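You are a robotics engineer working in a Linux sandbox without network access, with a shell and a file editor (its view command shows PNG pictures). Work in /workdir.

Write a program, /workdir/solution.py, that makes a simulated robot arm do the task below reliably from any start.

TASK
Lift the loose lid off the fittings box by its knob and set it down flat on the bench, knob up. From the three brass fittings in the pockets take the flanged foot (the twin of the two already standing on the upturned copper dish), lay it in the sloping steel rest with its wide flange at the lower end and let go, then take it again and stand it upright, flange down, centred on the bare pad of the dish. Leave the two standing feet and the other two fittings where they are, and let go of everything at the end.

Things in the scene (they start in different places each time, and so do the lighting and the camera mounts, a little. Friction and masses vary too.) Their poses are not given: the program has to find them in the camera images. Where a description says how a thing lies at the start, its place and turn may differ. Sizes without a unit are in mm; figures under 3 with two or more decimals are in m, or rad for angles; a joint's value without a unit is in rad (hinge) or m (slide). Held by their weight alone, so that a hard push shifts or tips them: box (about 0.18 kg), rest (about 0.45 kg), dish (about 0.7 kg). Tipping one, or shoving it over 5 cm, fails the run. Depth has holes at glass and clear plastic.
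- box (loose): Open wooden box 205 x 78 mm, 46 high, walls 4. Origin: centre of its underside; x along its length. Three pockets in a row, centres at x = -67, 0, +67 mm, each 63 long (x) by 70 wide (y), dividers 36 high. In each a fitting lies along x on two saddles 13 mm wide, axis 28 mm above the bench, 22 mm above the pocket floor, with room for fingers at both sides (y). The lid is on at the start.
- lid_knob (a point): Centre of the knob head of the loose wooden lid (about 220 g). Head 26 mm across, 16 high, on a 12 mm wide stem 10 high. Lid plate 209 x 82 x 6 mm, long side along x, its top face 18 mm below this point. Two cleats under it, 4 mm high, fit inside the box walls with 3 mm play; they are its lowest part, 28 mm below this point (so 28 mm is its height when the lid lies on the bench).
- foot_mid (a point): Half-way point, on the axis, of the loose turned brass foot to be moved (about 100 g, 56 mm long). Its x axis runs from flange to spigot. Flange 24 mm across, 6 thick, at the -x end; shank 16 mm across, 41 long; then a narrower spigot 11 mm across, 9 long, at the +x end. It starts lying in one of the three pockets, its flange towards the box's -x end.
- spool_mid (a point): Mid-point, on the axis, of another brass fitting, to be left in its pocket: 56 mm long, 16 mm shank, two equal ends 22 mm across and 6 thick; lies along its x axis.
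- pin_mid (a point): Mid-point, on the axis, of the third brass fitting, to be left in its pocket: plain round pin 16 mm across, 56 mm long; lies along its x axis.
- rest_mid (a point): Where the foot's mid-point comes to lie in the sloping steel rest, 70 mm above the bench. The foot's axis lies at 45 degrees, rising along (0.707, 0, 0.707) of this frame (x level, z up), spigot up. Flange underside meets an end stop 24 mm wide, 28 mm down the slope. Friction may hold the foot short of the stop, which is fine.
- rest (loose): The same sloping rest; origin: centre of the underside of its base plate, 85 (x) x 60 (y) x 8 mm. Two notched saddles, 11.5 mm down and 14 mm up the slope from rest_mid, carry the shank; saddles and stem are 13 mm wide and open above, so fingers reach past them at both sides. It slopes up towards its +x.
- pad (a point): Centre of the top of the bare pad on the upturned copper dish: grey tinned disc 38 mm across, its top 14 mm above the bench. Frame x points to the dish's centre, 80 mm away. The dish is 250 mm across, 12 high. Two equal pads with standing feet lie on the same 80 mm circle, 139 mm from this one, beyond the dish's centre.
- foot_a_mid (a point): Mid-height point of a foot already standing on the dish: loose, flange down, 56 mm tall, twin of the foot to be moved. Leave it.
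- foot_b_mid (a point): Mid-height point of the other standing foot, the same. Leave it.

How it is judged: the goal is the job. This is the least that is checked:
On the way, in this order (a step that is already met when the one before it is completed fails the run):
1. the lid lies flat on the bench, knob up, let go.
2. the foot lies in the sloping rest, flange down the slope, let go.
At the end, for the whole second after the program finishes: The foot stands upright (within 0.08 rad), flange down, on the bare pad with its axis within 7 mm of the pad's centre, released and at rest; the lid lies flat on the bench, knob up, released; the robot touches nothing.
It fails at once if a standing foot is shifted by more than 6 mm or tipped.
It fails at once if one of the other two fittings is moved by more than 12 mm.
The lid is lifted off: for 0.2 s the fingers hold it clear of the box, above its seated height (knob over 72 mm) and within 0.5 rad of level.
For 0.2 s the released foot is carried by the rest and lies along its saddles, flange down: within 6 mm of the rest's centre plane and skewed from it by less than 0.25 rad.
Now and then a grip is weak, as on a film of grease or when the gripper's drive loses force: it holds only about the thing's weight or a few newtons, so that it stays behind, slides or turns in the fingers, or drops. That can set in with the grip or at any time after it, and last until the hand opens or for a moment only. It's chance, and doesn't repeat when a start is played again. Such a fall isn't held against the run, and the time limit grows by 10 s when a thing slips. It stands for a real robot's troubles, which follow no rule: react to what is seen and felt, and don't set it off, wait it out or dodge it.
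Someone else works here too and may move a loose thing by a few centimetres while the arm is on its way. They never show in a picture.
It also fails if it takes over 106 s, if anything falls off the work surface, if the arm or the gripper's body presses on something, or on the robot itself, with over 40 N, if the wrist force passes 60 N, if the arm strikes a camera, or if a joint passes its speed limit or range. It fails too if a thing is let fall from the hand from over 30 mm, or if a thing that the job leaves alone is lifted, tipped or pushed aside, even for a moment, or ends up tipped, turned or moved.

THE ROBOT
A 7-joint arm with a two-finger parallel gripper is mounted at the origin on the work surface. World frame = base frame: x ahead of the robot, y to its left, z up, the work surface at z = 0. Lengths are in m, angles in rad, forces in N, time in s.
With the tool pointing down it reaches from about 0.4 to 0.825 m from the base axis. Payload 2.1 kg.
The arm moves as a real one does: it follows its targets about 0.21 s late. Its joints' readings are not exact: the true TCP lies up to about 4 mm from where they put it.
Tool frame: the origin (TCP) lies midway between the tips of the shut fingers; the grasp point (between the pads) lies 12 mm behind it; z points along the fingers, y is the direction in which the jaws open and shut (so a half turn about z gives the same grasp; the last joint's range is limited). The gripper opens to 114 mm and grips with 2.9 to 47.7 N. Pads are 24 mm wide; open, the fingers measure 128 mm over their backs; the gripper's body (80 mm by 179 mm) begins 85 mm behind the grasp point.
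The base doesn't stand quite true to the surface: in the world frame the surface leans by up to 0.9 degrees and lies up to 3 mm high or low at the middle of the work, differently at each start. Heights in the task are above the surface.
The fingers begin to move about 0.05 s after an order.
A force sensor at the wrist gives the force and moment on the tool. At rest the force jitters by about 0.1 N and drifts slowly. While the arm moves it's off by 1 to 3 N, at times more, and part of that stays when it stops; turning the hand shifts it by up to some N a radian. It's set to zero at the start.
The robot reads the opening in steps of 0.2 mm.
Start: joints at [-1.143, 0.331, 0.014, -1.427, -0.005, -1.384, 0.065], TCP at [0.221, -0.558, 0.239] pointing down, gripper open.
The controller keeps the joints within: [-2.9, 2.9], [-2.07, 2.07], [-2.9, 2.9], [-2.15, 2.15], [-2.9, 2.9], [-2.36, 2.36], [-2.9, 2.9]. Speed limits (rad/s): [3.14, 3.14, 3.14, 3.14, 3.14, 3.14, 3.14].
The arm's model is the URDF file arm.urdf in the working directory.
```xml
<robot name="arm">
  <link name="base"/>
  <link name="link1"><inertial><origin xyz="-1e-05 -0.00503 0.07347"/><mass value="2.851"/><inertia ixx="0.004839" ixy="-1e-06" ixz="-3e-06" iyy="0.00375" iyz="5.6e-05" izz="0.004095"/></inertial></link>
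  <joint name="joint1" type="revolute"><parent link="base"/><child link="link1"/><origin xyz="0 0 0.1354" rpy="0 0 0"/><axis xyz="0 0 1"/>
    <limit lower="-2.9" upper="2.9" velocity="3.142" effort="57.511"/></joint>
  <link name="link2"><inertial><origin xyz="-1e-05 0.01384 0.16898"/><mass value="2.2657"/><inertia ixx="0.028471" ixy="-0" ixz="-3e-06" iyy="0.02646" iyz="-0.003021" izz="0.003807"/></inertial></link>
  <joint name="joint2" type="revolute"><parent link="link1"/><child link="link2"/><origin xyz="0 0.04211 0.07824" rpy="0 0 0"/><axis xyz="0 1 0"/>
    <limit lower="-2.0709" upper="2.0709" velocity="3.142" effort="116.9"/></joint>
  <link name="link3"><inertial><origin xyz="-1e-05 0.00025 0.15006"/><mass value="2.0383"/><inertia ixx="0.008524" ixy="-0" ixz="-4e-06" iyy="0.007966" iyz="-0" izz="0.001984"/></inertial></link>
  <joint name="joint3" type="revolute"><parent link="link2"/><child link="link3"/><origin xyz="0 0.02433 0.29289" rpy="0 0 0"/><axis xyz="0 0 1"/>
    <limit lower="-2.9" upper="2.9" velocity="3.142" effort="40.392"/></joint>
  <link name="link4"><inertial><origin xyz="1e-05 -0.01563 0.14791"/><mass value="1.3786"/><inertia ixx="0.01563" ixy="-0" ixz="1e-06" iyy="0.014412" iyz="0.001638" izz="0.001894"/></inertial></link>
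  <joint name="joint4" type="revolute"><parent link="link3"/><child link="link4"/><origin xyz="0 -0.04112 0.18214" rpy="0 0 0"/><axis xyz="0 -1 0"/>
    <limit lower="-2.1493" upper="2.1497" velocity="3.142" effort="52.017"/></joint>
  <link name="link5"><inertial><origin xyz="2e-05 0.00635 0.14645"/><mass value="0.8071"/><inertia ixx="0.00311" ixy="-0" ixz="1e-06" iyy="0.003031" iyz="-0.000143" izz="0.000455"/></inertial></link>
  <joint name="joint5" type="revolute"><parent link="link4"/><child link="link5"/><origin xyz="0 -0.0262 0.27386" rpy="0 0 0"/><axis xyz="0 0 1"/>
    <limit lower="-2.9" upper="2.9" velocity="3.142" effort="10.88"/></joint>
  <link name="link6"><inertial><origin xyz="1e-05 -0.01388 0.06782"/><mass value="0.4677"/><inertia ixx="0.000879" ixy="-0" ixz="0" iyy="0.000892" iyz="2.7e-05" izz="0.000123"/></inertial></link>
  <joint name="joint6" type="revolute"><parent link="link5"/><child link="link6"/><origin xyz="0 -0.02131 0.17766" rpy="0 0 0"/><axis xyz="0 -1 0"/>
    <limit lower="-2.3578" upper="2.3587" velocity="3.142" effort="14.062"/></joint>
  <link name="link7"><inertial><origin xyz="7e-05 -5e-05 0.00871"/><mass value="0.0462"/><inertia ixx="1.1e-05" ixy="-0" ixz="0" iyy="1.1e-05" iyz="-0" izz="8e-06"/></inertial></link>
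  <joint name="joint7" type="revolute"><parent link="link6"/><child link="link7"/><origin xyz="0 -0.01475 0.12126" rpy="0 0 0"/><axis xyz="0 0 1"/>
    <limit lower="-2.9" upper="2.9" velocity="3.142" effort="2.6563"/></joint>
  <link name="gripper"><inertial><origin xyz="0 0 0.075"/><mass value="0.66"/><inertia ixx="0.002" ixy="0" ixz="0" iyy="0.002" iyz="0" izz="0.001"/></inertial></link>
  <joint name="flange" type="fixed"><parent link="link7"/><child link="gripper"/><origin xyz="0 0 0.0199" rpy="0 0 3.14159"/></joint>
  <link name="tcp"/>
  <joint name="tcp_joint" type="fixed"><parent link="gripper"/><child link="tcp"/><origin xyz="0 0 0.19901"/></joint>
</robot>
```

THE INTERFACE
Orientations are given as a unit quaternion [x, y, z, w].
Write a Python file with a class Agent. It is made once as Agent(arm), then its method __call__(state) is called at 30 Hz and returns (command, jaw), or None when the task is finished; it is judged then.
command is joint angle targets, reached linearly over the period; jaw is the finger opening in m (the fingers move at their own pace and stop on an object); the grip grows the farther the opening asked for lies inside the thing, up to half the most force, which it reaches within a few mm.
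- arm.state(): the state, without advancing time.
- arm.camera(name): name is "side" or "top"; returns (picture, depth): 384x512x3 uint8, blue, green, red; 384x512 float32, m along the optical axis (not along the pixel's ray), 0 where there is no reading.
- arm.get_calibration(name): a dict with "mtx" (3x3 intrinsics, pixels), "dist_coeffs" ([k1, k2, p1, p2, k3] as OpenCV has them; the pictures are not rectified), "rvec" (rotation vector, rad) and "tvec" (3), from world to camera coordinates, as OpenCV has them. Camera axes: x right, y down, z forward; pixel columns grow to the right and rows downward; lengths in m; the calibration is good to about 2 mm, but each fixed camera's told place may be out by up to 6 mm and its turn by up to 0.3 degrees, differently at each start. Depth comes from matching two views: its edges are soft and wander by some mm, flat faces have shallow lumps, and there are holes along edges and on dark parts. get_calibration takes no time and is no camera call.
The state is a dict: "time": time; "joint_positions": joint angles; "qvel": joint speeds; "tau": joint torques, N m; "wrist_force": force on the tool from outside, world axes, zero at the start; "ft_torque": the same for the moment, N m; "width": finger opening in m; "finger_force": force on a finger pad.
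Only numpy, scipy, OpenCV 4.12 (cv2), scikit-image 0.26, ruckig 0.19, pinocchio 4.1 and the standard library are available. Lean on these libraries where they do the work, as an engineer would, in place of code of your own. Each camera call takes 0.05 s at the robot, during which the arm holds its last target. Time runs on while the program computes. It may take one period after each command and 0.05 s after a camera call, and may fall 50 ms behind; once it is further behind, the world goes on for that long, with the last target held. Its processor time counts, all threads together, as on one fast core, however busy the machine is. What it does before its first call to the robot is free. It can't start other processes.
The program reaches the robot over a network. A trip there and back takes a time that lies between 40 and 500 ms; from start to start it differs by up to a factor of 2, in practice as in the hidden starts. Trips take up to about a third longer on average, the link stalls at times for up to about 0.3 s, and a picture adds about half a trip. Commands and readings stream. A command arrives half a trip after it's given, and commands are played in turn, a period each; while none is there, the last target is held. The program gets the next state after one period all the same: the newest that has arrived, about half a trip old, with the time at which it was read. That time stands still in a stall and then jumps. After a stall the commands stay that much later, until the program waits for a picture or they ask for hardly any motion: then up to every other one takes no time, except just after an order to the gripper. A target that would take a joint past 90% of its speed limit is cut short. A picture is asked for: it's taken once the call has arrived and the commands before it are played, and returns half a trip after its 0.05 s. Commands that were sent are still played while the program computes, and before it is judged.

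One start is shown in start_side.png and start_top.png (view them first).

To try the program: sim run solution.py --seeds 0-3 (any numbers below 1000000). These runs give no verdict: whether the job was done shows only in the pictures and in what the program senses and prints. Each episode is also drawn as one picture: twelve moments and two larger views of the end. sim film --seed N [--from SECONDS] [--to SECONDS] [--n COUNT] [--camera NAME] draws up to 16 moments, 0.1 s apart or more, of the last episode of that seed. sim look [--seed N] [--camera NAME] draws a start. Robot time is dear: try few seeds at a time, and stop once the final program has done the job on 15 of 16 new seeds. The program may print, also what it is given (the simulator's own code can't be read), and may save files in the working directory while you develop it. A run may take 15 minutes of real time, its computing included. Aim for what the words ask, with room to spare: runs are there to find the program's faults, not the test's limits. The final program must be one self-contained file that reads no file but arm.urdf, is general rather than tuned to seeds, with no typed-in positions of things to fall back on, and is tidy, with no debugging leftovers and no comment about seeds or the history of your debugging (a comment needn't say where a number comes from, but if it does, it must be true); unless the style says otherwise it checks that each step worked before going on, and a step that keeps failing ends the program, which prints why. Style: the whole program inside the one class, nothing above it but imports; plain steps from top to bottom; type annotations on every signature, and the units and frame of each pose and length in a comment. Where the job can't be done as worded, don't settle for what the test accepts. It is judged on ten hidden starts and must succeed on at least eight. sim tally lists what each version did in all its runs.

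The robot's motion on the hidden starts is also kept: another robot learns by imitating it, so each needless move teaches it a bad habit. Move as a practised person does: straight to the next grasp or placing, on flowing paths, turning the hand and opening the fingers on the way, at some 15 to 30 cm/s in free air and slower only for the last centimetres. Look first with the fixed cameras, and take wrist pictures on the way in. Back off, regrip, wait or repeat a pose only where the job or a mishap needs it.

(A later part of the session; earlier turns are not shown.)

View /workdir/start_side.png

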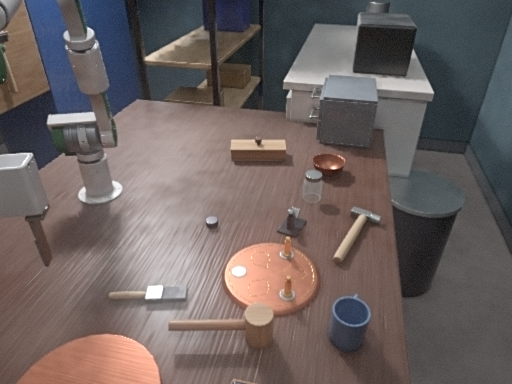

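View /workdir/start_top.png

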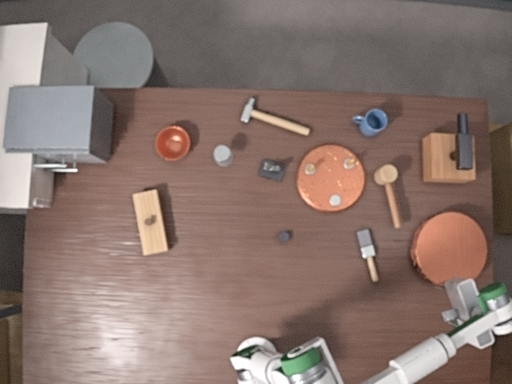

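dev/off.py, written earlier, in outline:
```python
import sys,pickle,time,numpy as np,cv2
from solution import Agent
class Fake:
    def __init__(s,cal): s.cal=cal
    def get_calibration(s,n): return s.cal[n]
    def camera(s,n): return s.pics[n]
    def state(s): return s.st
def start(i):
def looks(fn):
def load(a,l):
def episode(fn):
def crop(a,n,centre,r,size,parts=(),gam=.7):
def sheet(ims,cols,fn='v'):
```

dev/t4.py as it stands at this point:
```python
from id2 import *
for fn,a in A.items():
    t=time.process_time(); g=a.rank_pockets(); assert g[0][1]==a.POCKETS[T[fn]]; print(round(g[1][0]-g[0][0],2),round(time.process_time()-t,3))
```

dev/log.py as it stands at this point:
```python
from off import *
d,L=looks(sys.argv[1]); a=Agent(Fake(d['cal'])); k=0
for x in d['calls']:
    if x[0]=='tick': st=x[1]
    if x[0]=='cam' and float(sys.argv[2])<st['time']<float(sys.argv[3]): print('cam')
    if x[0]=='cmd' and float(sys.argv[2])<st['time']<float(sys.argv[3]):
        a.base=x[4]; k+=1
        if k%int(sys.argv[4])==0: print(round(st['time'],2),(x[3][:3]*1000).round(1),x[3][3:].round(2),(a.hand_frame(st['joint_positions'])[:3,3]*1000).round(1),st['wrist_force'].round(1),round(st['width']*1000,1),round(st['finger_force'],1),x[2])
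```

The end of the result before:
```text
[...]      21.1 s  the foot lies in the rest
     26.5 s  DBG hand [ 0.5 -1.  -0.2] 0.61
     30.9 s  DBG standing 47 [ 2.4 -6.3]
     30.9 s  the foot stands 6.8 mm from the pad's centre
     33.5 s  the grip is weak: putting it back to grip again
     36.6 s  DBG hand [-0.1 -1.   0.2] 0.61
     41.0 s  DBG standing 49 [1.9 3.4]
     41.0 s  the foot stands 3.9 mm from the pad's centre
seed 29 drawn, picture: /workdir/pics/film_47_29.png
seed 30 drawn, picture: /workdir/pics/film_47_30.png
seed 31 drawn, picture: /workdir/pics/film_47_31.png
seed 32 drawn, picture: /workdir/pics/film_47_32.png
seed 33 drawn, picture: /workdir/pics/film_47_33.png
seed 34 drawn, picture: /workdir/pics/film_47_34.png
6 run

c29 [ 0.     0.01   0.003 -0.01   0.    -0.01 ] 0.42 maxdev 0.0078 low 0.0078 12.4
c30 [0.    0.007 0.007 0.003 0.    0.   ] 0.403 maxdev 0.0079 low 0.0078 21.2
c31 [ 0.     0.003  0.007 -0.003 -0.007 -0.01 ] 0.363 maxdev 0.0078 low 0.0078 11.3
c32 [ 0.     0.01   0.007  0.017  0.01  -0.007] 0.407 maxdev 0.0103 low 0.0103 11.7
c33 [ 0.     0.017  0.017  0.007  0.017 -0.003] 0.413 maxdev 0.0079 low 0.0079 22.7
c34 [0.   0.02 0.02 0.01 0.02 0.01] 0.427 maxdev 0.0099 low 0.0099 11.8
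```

```bash
cd /workdir && export OMP_NUM_THREADS=1 && cat > dev/t4.py <<'E'
from off import *
a,L,d=episode('c29'); print(a.lid); ims=[]
for k in (0,1,2,3,4):
    if k: at(a,L,k)
    m=a.lid_model if k<2 else a.box_model
    b,s=a.find_again(m,a.box,0); print(k,b,s)
    for n in a.BOTH: ims.append(crop(a,n,a.shifted(a.box,0,.03),55,500,m(b,eye(a,n)),gam=.6))
    if k==2: ims+=[crop(a,n,a.shifted(a.box,0,.03),55,500,gam=.6) for n in a.BOTH]
sheet(ims,4)
E
python dev/t4.py; python dev/log.py c29 11 19 5
```

View /workdir/pics/v.png

```text
[ 0.592  0.401  0.    -0.092  0.   ]
0 [ 0.592  0.401  0.    -0.092  0.   ] True
1 [ 0.591  0.4    0.    -0.094  0.   ] True
2 [ 0.592  0.401  0.    -0.084  0.   ] True
3 [ 0.591  0.402  0.    -0.09   0.   ] True
4 [ 0.592  0.402  0.    -0.103  0.   ] True
11.7 [524.2 547.5  25.2] [-1.62  0.01] [524.3 547.4  15.6] [ 0.7 -1.6  0.1] 45.0 0.0 0.036
11.82 [525.  545.5  59.1] [-1.43  0.02] [524.3 547.4  15.6] [ 0.8 -1.3 -0. ] 38.2 0.0 0.036
12.03 [532.3 528.9  77.9] [-1.19  0.05] [522.3 546.8  18.4] [ 1.5 -0.4 -0.5] 36.1 0.0 0.036
12.18 [544.7 500.8  77.5] [-0.94  0.08] [519.8 545.5  36.8] [ 2.1 -2.   0.4] 36.1 0.0 0.036
12.37 [557.5 472.   75.9] [-0.7  0.1] [525.9 536.8  64.9] [-0.6  1.4 -0.4] 36.1 0.0 0.036
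12.53 [570.2 443.2  74.4] [-0.45  0.13] [538.  514.1  72.1] [-0.6  2.9  0.2] 36.1 0.0 0.036
12.7 [582.2 415.9  72.9] [-0.21  0.16] [550.6 485.1  72.1] [-0.5  1.9 -1.1] 36.1 0.0 0.036
12.86 [588.3 402.2  72.1] [-0.09  0.17] [563.7 456.4  72.5] [-0.3  1.1 -0.9] 36.1 0.0 0.036
13.03 [588.7 401.2  72.1] [-0.08  0.17] [576.4 429.3  71.5] [-3.   0.6  0.1] 36.1 0.0 0.036
13.19 [588.7 401.2  72.1] [-0.08  0.17] [584.4 411.1  70.4] [-2.8  0.9 -1. ] 36.1 0.0 0.036
cam
cam
14.05 [588.3 401.2  71.5] [-0.08  0.17] [588.5 401.6  72. ] [-3.   0.9 -0.3] 36.1 0.0 0.036
14.22 [582.3 401.7  62.4] [-0.08  0.17] [588.7 401.4  72. ] [-3.   0.8 -0. ] 36.1 0.0 0.036
14.37 [575.5 402.3  46. ] [-0.08  0.17] [588.7 401.3  72.1] [-3.1  0.6  0. ] 36.1 0.0 0.036
14.56 [574.8 402.4  32.4] [-0.08  0.17] [587.3 400.6  66.1] [-2.9  0.9 -0.4] 36.1 0.0 0.036
14.72 [574.8 402.4  23.6] [-0.08  0.17] [580.1 401.   53.1] [-3.2  1.   0.9] 36.1 0.0 0.036
14.89 [574.8 402.4  22.1] [-0.08  0.17] [576.7 402.2  41.1] [-3.4  0.6  0.3] 36.1 0.0 0.036
15.02 [574.8 402.4  22.1] [-0.08  0.17] [575.6 402.2  31.9] [-3.2  1.1 -0.3] 36.1 0.0 0.036
15.22 [574.8 402.4  22.1] [-0.08  0.17] [575.  402.2  24.1] [-3.1  0.7  0.1] 36.1 0.0 0.022
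15.37 [574.8 402.4  22.1] [-0.08  0.17] [575.  402.2  22.8] [-3.   0.8  0.3] 36.1 0.0 0.022
15.55 [574.8 402.4  22.1] [-0.08  0.17] [575.  402.2  22.3] [-3.2  0.9  0. ] 24.7 0.0 0.022
15.72 [574.8 402.4  22.1] [-0.08  0.17] [574.9 402.3  22.3] [-3.   0.7  0.4] 22.6 23.8 0.022
15.88 [574.8 402.4  22.1] [-0.08  0.17] [574.9 402.3  22.2] [-3.1  0.7  0.4] 22.6 23.8 0.036
16.06 [574.8 402.4  22.1] [-0.08  0.17] [574.9 402.2  22.2] [-3.3  0.6  0.3] 24.9 0.0 0.036
16.19 [574.8 402.4  27.7] [-0.08  0.17] [574.7 402.1  22. ] [-3.1  0.5  0.1] 35.0 0.0 0.036
16.38 [572.9 402.5  57. ] [-0.08  0.16] [574.8 402.1  21.9] [-3.   0.8  0.2] 35.9 0.0 0.036
16.55 [554.7 404.1  75. ] [-0.08  0.02] [573.3 401.1  22.2] [-2.5  1.8  0.2] 36.1 0.0 0.036
16.72 [532.1 406.   72.8] [-0.08 -0.14] [572.3 400.6  39.7] [-4.1  0.1 -0.3] 36.1 0.0 0.036
16.89 [528.  406.3  72.1] [-0.08 -0.17] [564.7 402.8  65.5] [-2.   1.2  1.9] 36.1 0.0 0.036
17.06 [528.  406.3  72.1] [-0.08 -0.17] [540.7 406.3  72.3] [-2.8  2.2  0.3] 36.1 0.0 0.036
cam
cam
17.22 [528.  406.3  72.1] [-0.08 -0.17] [528.7 408.3  72.9] [-1.8  0.7 -0.1] 36.1 0.0 0.036
18.06 [531.  406.1  67.6] [-0.08 -0.17] [528.2 406.   72.1] [-2.3  0.8 -0.2] 36.1 0.0 0.036
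18.25 [539.4 405.3  52.4] [-0.08 -0.17] [528.  406.3  72.1] [-2.7  0.6 -0.4] 36.1 0.0 0.036
18.41 [541.9 405.1  37.6] [-0.08 -0.17] [529.1 407.2  71.6] [-2.   1.   0.4] 36.1 0.0 0.036
18.57 [541.9 405.1  26.1] [-0.08 -0.17] [532.5 407.2  60. ] [-1.9 -0.1  0.7] 36.1 0.0 0.036
18.74 [541.9 405.1  22.2] [-0.08 -0.17] [539.8 405.   45.7] [-1.7  0.4 -0.5] 36.1 0.0 0.036
18.92 [541.9 405.1  22.1] [-0.08 -0.17] [543.6 405.4  33.7] [-2.4  0.1  0.4] 36.1 0.0 0.036
```

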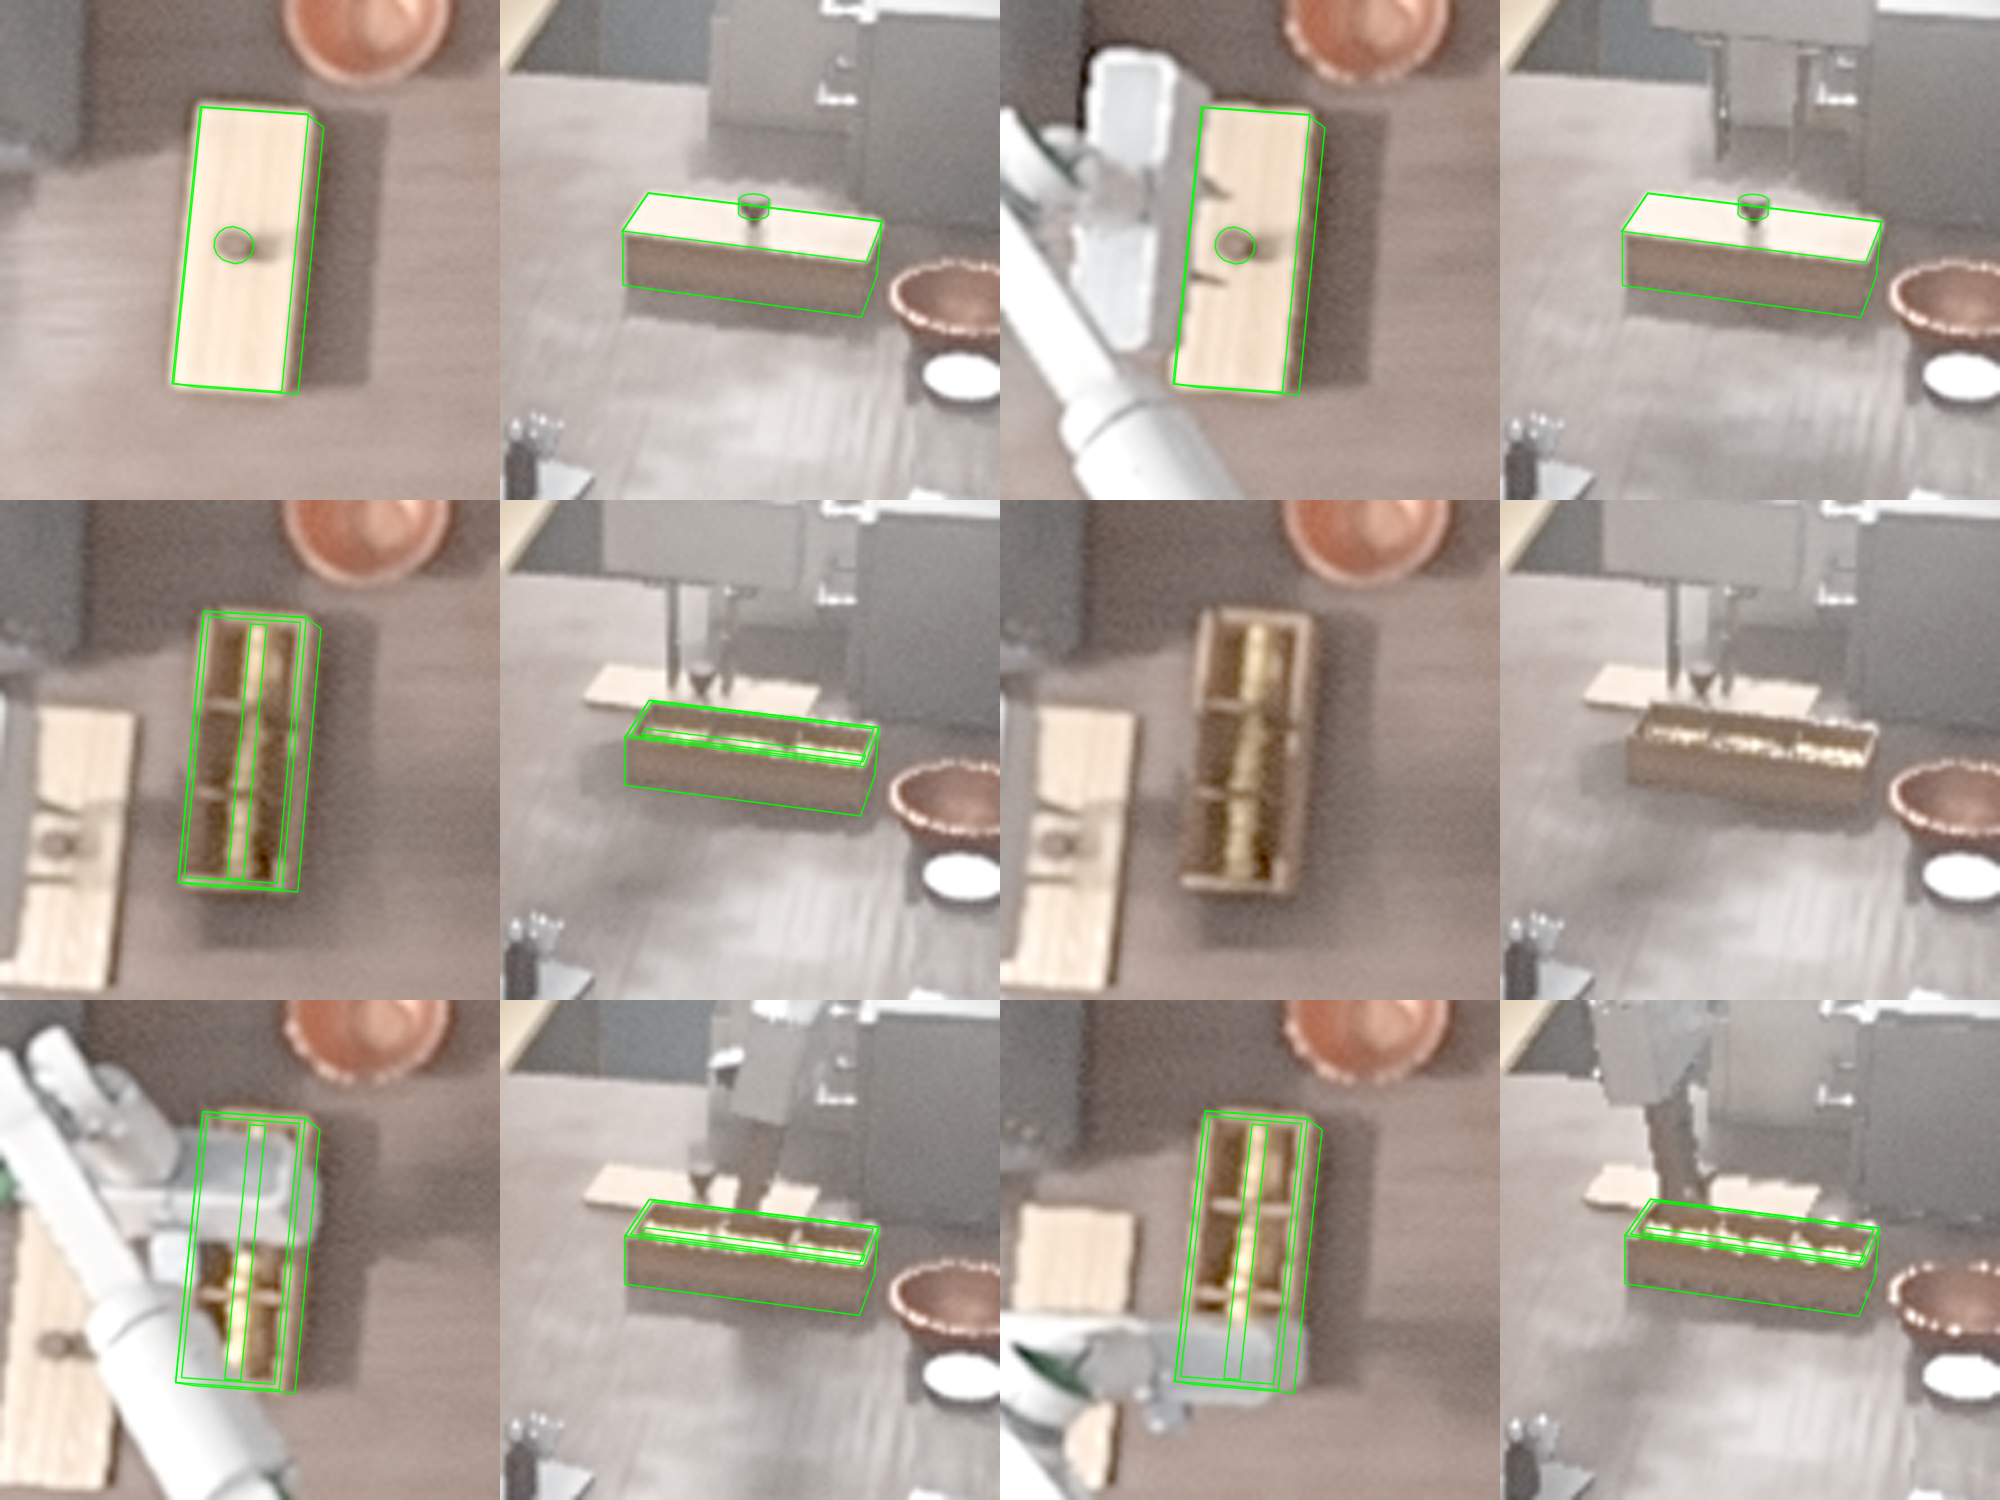

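```bash
cd /workdir && export OMP_NUM_THREADS=1 && for f in c29 c21 c24 c26 c28; do echo $f; python dev/log.py $f 11 36 1 | awk '$NF==0.022{l=$0} $NF!=0.022&&l{print l;l=""}'; done; cat > dev/t4.py <<'E'
from off import *
def info(a,m,p):
    cov=a.hand_covers(); turn=.15*(m!=a.pad_model)
    P=[p+[0,0,0,y,0] for y in {-turn,0,turn}]
    f,s=a.search(m,P,a.grid(.06),covers=cov); f0,s0=a.search(m,[p],a.grid(.004),covers=cov)
    g=a.grid(.06); far=g[np.linalg.norm(g+p[:3]-f[:3],axis=1)>.012]; _,s2=a.search(m,P,far,covers=cov)
    return f'{((f-p)[:2]*1000).round()} {s:.2f} old {s0:.2f} 2nd {s2:.2f}'
a,L,d=episode('c29'); ims=[]
for k in range(2,len(L)):
    at(a,L,k); print(k,info(a,a.box_model,a.box))
    if k in(6,7):
        b,s=a.find_again(a.box_model,a.box,0)
        for n in a.BOTH: ims.append(crop(a,n,a.shifted(a.box,0,.03),55,700,a.box_model(b,eye(a,n)),gam=.6))
sheet(ims,2)
for i in list(range(20,29))+list(range(30,35)):
    a,L,d=episode(f'c{i}'); o=[]
    for k,m,p in((1,a.lid_model,a.lid),(3,a.box_model,a.box),(4,a.rest_model,a.rest),(6,a.pad_model,a.pad)):
        at(a,L,k); o.append(info(a,m,p))
    print(i,' | '.join(o))
E
python dev/t4.py
```

View /workdir/pics/v.png

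```text
c29
15.75 [574.8 402.4  22.1] [-0.08  0.17] [574.9 402.3  22.3] [-3.1  0.7  0.4] 22.6 23.8 0.022
19.53 [541.9 405.1  22.1] [-0.08 -0.17] [542.6 404.7  22.4] [-2.2  1.   0.4] 22.6 0.2 0.022
23.33 [608.7 399.5  22.1] [-0.08 -0.17] [608.8 399.5  22.3] [-2.6  0.7 -0.2] 22.6 0.0 0.022
27.27 [647.4 363.5  22.1] [-0.07  0.17] [646.3 365.8  22.1] [-3.6  0.5  0.1] 22.6 0.0 0.022
31.32 [507.5 409.8  22.1] [-0.09  0.17] [507.7 409.3  22.3] [-3.2  0.1  0.4] 22.6 0.3 0.022
35.41 [674.9 395.2  22.1] [-0.09 -0.17] [675.  395.4  22.3] [-2.4  0.7  0.1] 22.6 0.0 0.022
c21
15.52 [531.9 277.7  22.1] [-0.13  0.17] [531.6 276.5  22.2] [-0.7 -0.4  0.6] 22.8 23.8 0.022
c24
15.63 [450.3 250.4  22.1] [-0.02  0.17] [450.2 250.2  22.1] [ 0.6 -1.1  0.3] 22.8 23.8 0.022
c26
15.32 [444.5 299.3  22.1] [-0.01  0.17] [444.8 298.6  22.2] [-0.2 -0.6 -0.1] 22.8 23.8 0.022
c28
14.39 [491.5 295.8  22.1] [-0.33  0.17] [491.1 294.5  22.2] [ 0.  -0.3  0.5] 22.8 23.8 0.022
2 [0. 0.] 0.49 old 0.49 2nd 0.39
3 [0. 0.] 0.56 old 0.56 2nd 0.52
4 [0. 0.] 0.53 old 0.53 2nd 0.45
5 [0. 0.] 0.58 old 0.58 2nd 0.44
6 [  6. -34.] 0.42 old 0.40 2nd 0.40
7 [0. 0.] 0.48 old 0.48 2nd 0.38
8 [0. 0.] 0.55 old 0.55 2nd 0.47
20 [0. 0.] 0.85 old 0.85 2nd 0.72 | [0. 0.] 0.54 old 0.54 2nd 0.45 | [-22.  16.] 0.68 old 0.14 2nd 0.47 | [0. 0.] 0.88 old 0.88 2nd 0.33
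21 [ 0. -2.] 0.85 old 0.85 2nd 0.71 | [0. 0.] 0.59 old 0.59 2nd 0.50 | [0. 0.] 0.71 old 0.71 2nd 0.48 | [0. 0.] 0.82 old 0.82 2nd 0.28
22 [0. 0.] 0.87 old 0.87 2nd 0.74 | [0. 0.] 0.54 old 0.54 2nd 0.40 | [0. 0.] 0.69 old 0.69 2nd 0.46 | [0. 0.] 0.77 old 0.77 2nd 0.32
23 [0. 0.] 0.87 old 0.87 2nd 0.78 | [0. 0.] 0.60 old 0.60 2nd 0.50 | [22. 14.] 0.64 old 0.26 2nd 0.49 | [0. 0.] 0.83 old 0.83 2nd 0.26
24 [0. 0.] 0.86 old 0.86 2nd 0.72 | [0. 0.] 0.60 old 0.60 2nd 0.44 | [-32. -14.] 0.75 old 0.17 2nd 0.54 | [0. 0.] 0.90 old 0.90 2nd 0.25
25 [0. 0.] 0.85 old 0.85 2nd 0.71 | [0. 0.] 0.53 old 0.53 2nd 0.42 | [0. 0.] 0.69 old 0.69 2nd 0.61 | [0. 0.] 0.82 old 0.82 2nd 0.24
26 [ 0. -2.] 0.84 old 0.84 2nd 0.72 | [0. 0.] 0.53 old 0.53 2nd 0.41 | [0. 0.] 0.61 old 0.61 2nd 0.43 | [0. 0.] 0.87 old 0.87 2nd 0.34
27 [ 0. -4.] 0.77 old 0.77 2nd 0.67 | [0. 0.] 0.66 old 0.66 2nd 0.48 | [-28.  18.] 0.66 old 0.18 2nd 0.46 | [0. 0.] 0.84 old 0.84 2nd 0.25
28 [ 0. -2.] 0.81 old 0.81 2nd 0.70 | [0. 0.] 0.57 old 0.57 2nd 0.40 | [0. 0.] 0.61 old 0.61 2nd 0.44 | [0. 0.] 0.65 old 0.65 2nd 0.23
30 [0. 0.] 0.79 old 0.79 2nd 0.69 | [2. 0.] 0.46 old 0.46 2nd 0.36 | [0. 0.] 0.75 old 0.75 2nd 0.59 | [0. 0.] 0.79 old 0.79 2nd 0.24
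31 [0. 0.] 0.85 old 0.85 2nd 0.73 | [0. 0.] 0.60 old 0.60 2nd 0.47 | [ 0. 16.] 0.67 old 0.49 2nd 0.50 | [0. 0.] 0.89 old 0.89 2nd 0.28
32 [ 0. -2.] 0.86 old 0.86 2nd 0.73 | [0. 0.] 0.61 old 0.61 2nd 0.52 | [0. 0.] 0.78 old 0.78 2nd 0.52 | [0. 0.] 0.72 old 0.72 2nd 0.28
33 [ 0. -2.] 0.79 old 0.79 2nd 0.66 | [0. 0.] 0.60 old 0.60 2nd 0.46 | [18.  4.] 0.65 old 0.38 2nd 0.53 | [0. 0.] 0.66 old 0.66 2nd 0.24
34 [0. 0.] 0.86 old 0.86 2nd 0.70 | [0. 0.] 0.54 old 0.54 2nd 0.47 | [0. 0.] 0.67 old 0.67 2nd 0.39 | [0. 0.] 0.86 old 0.86 2nd 0.30
```

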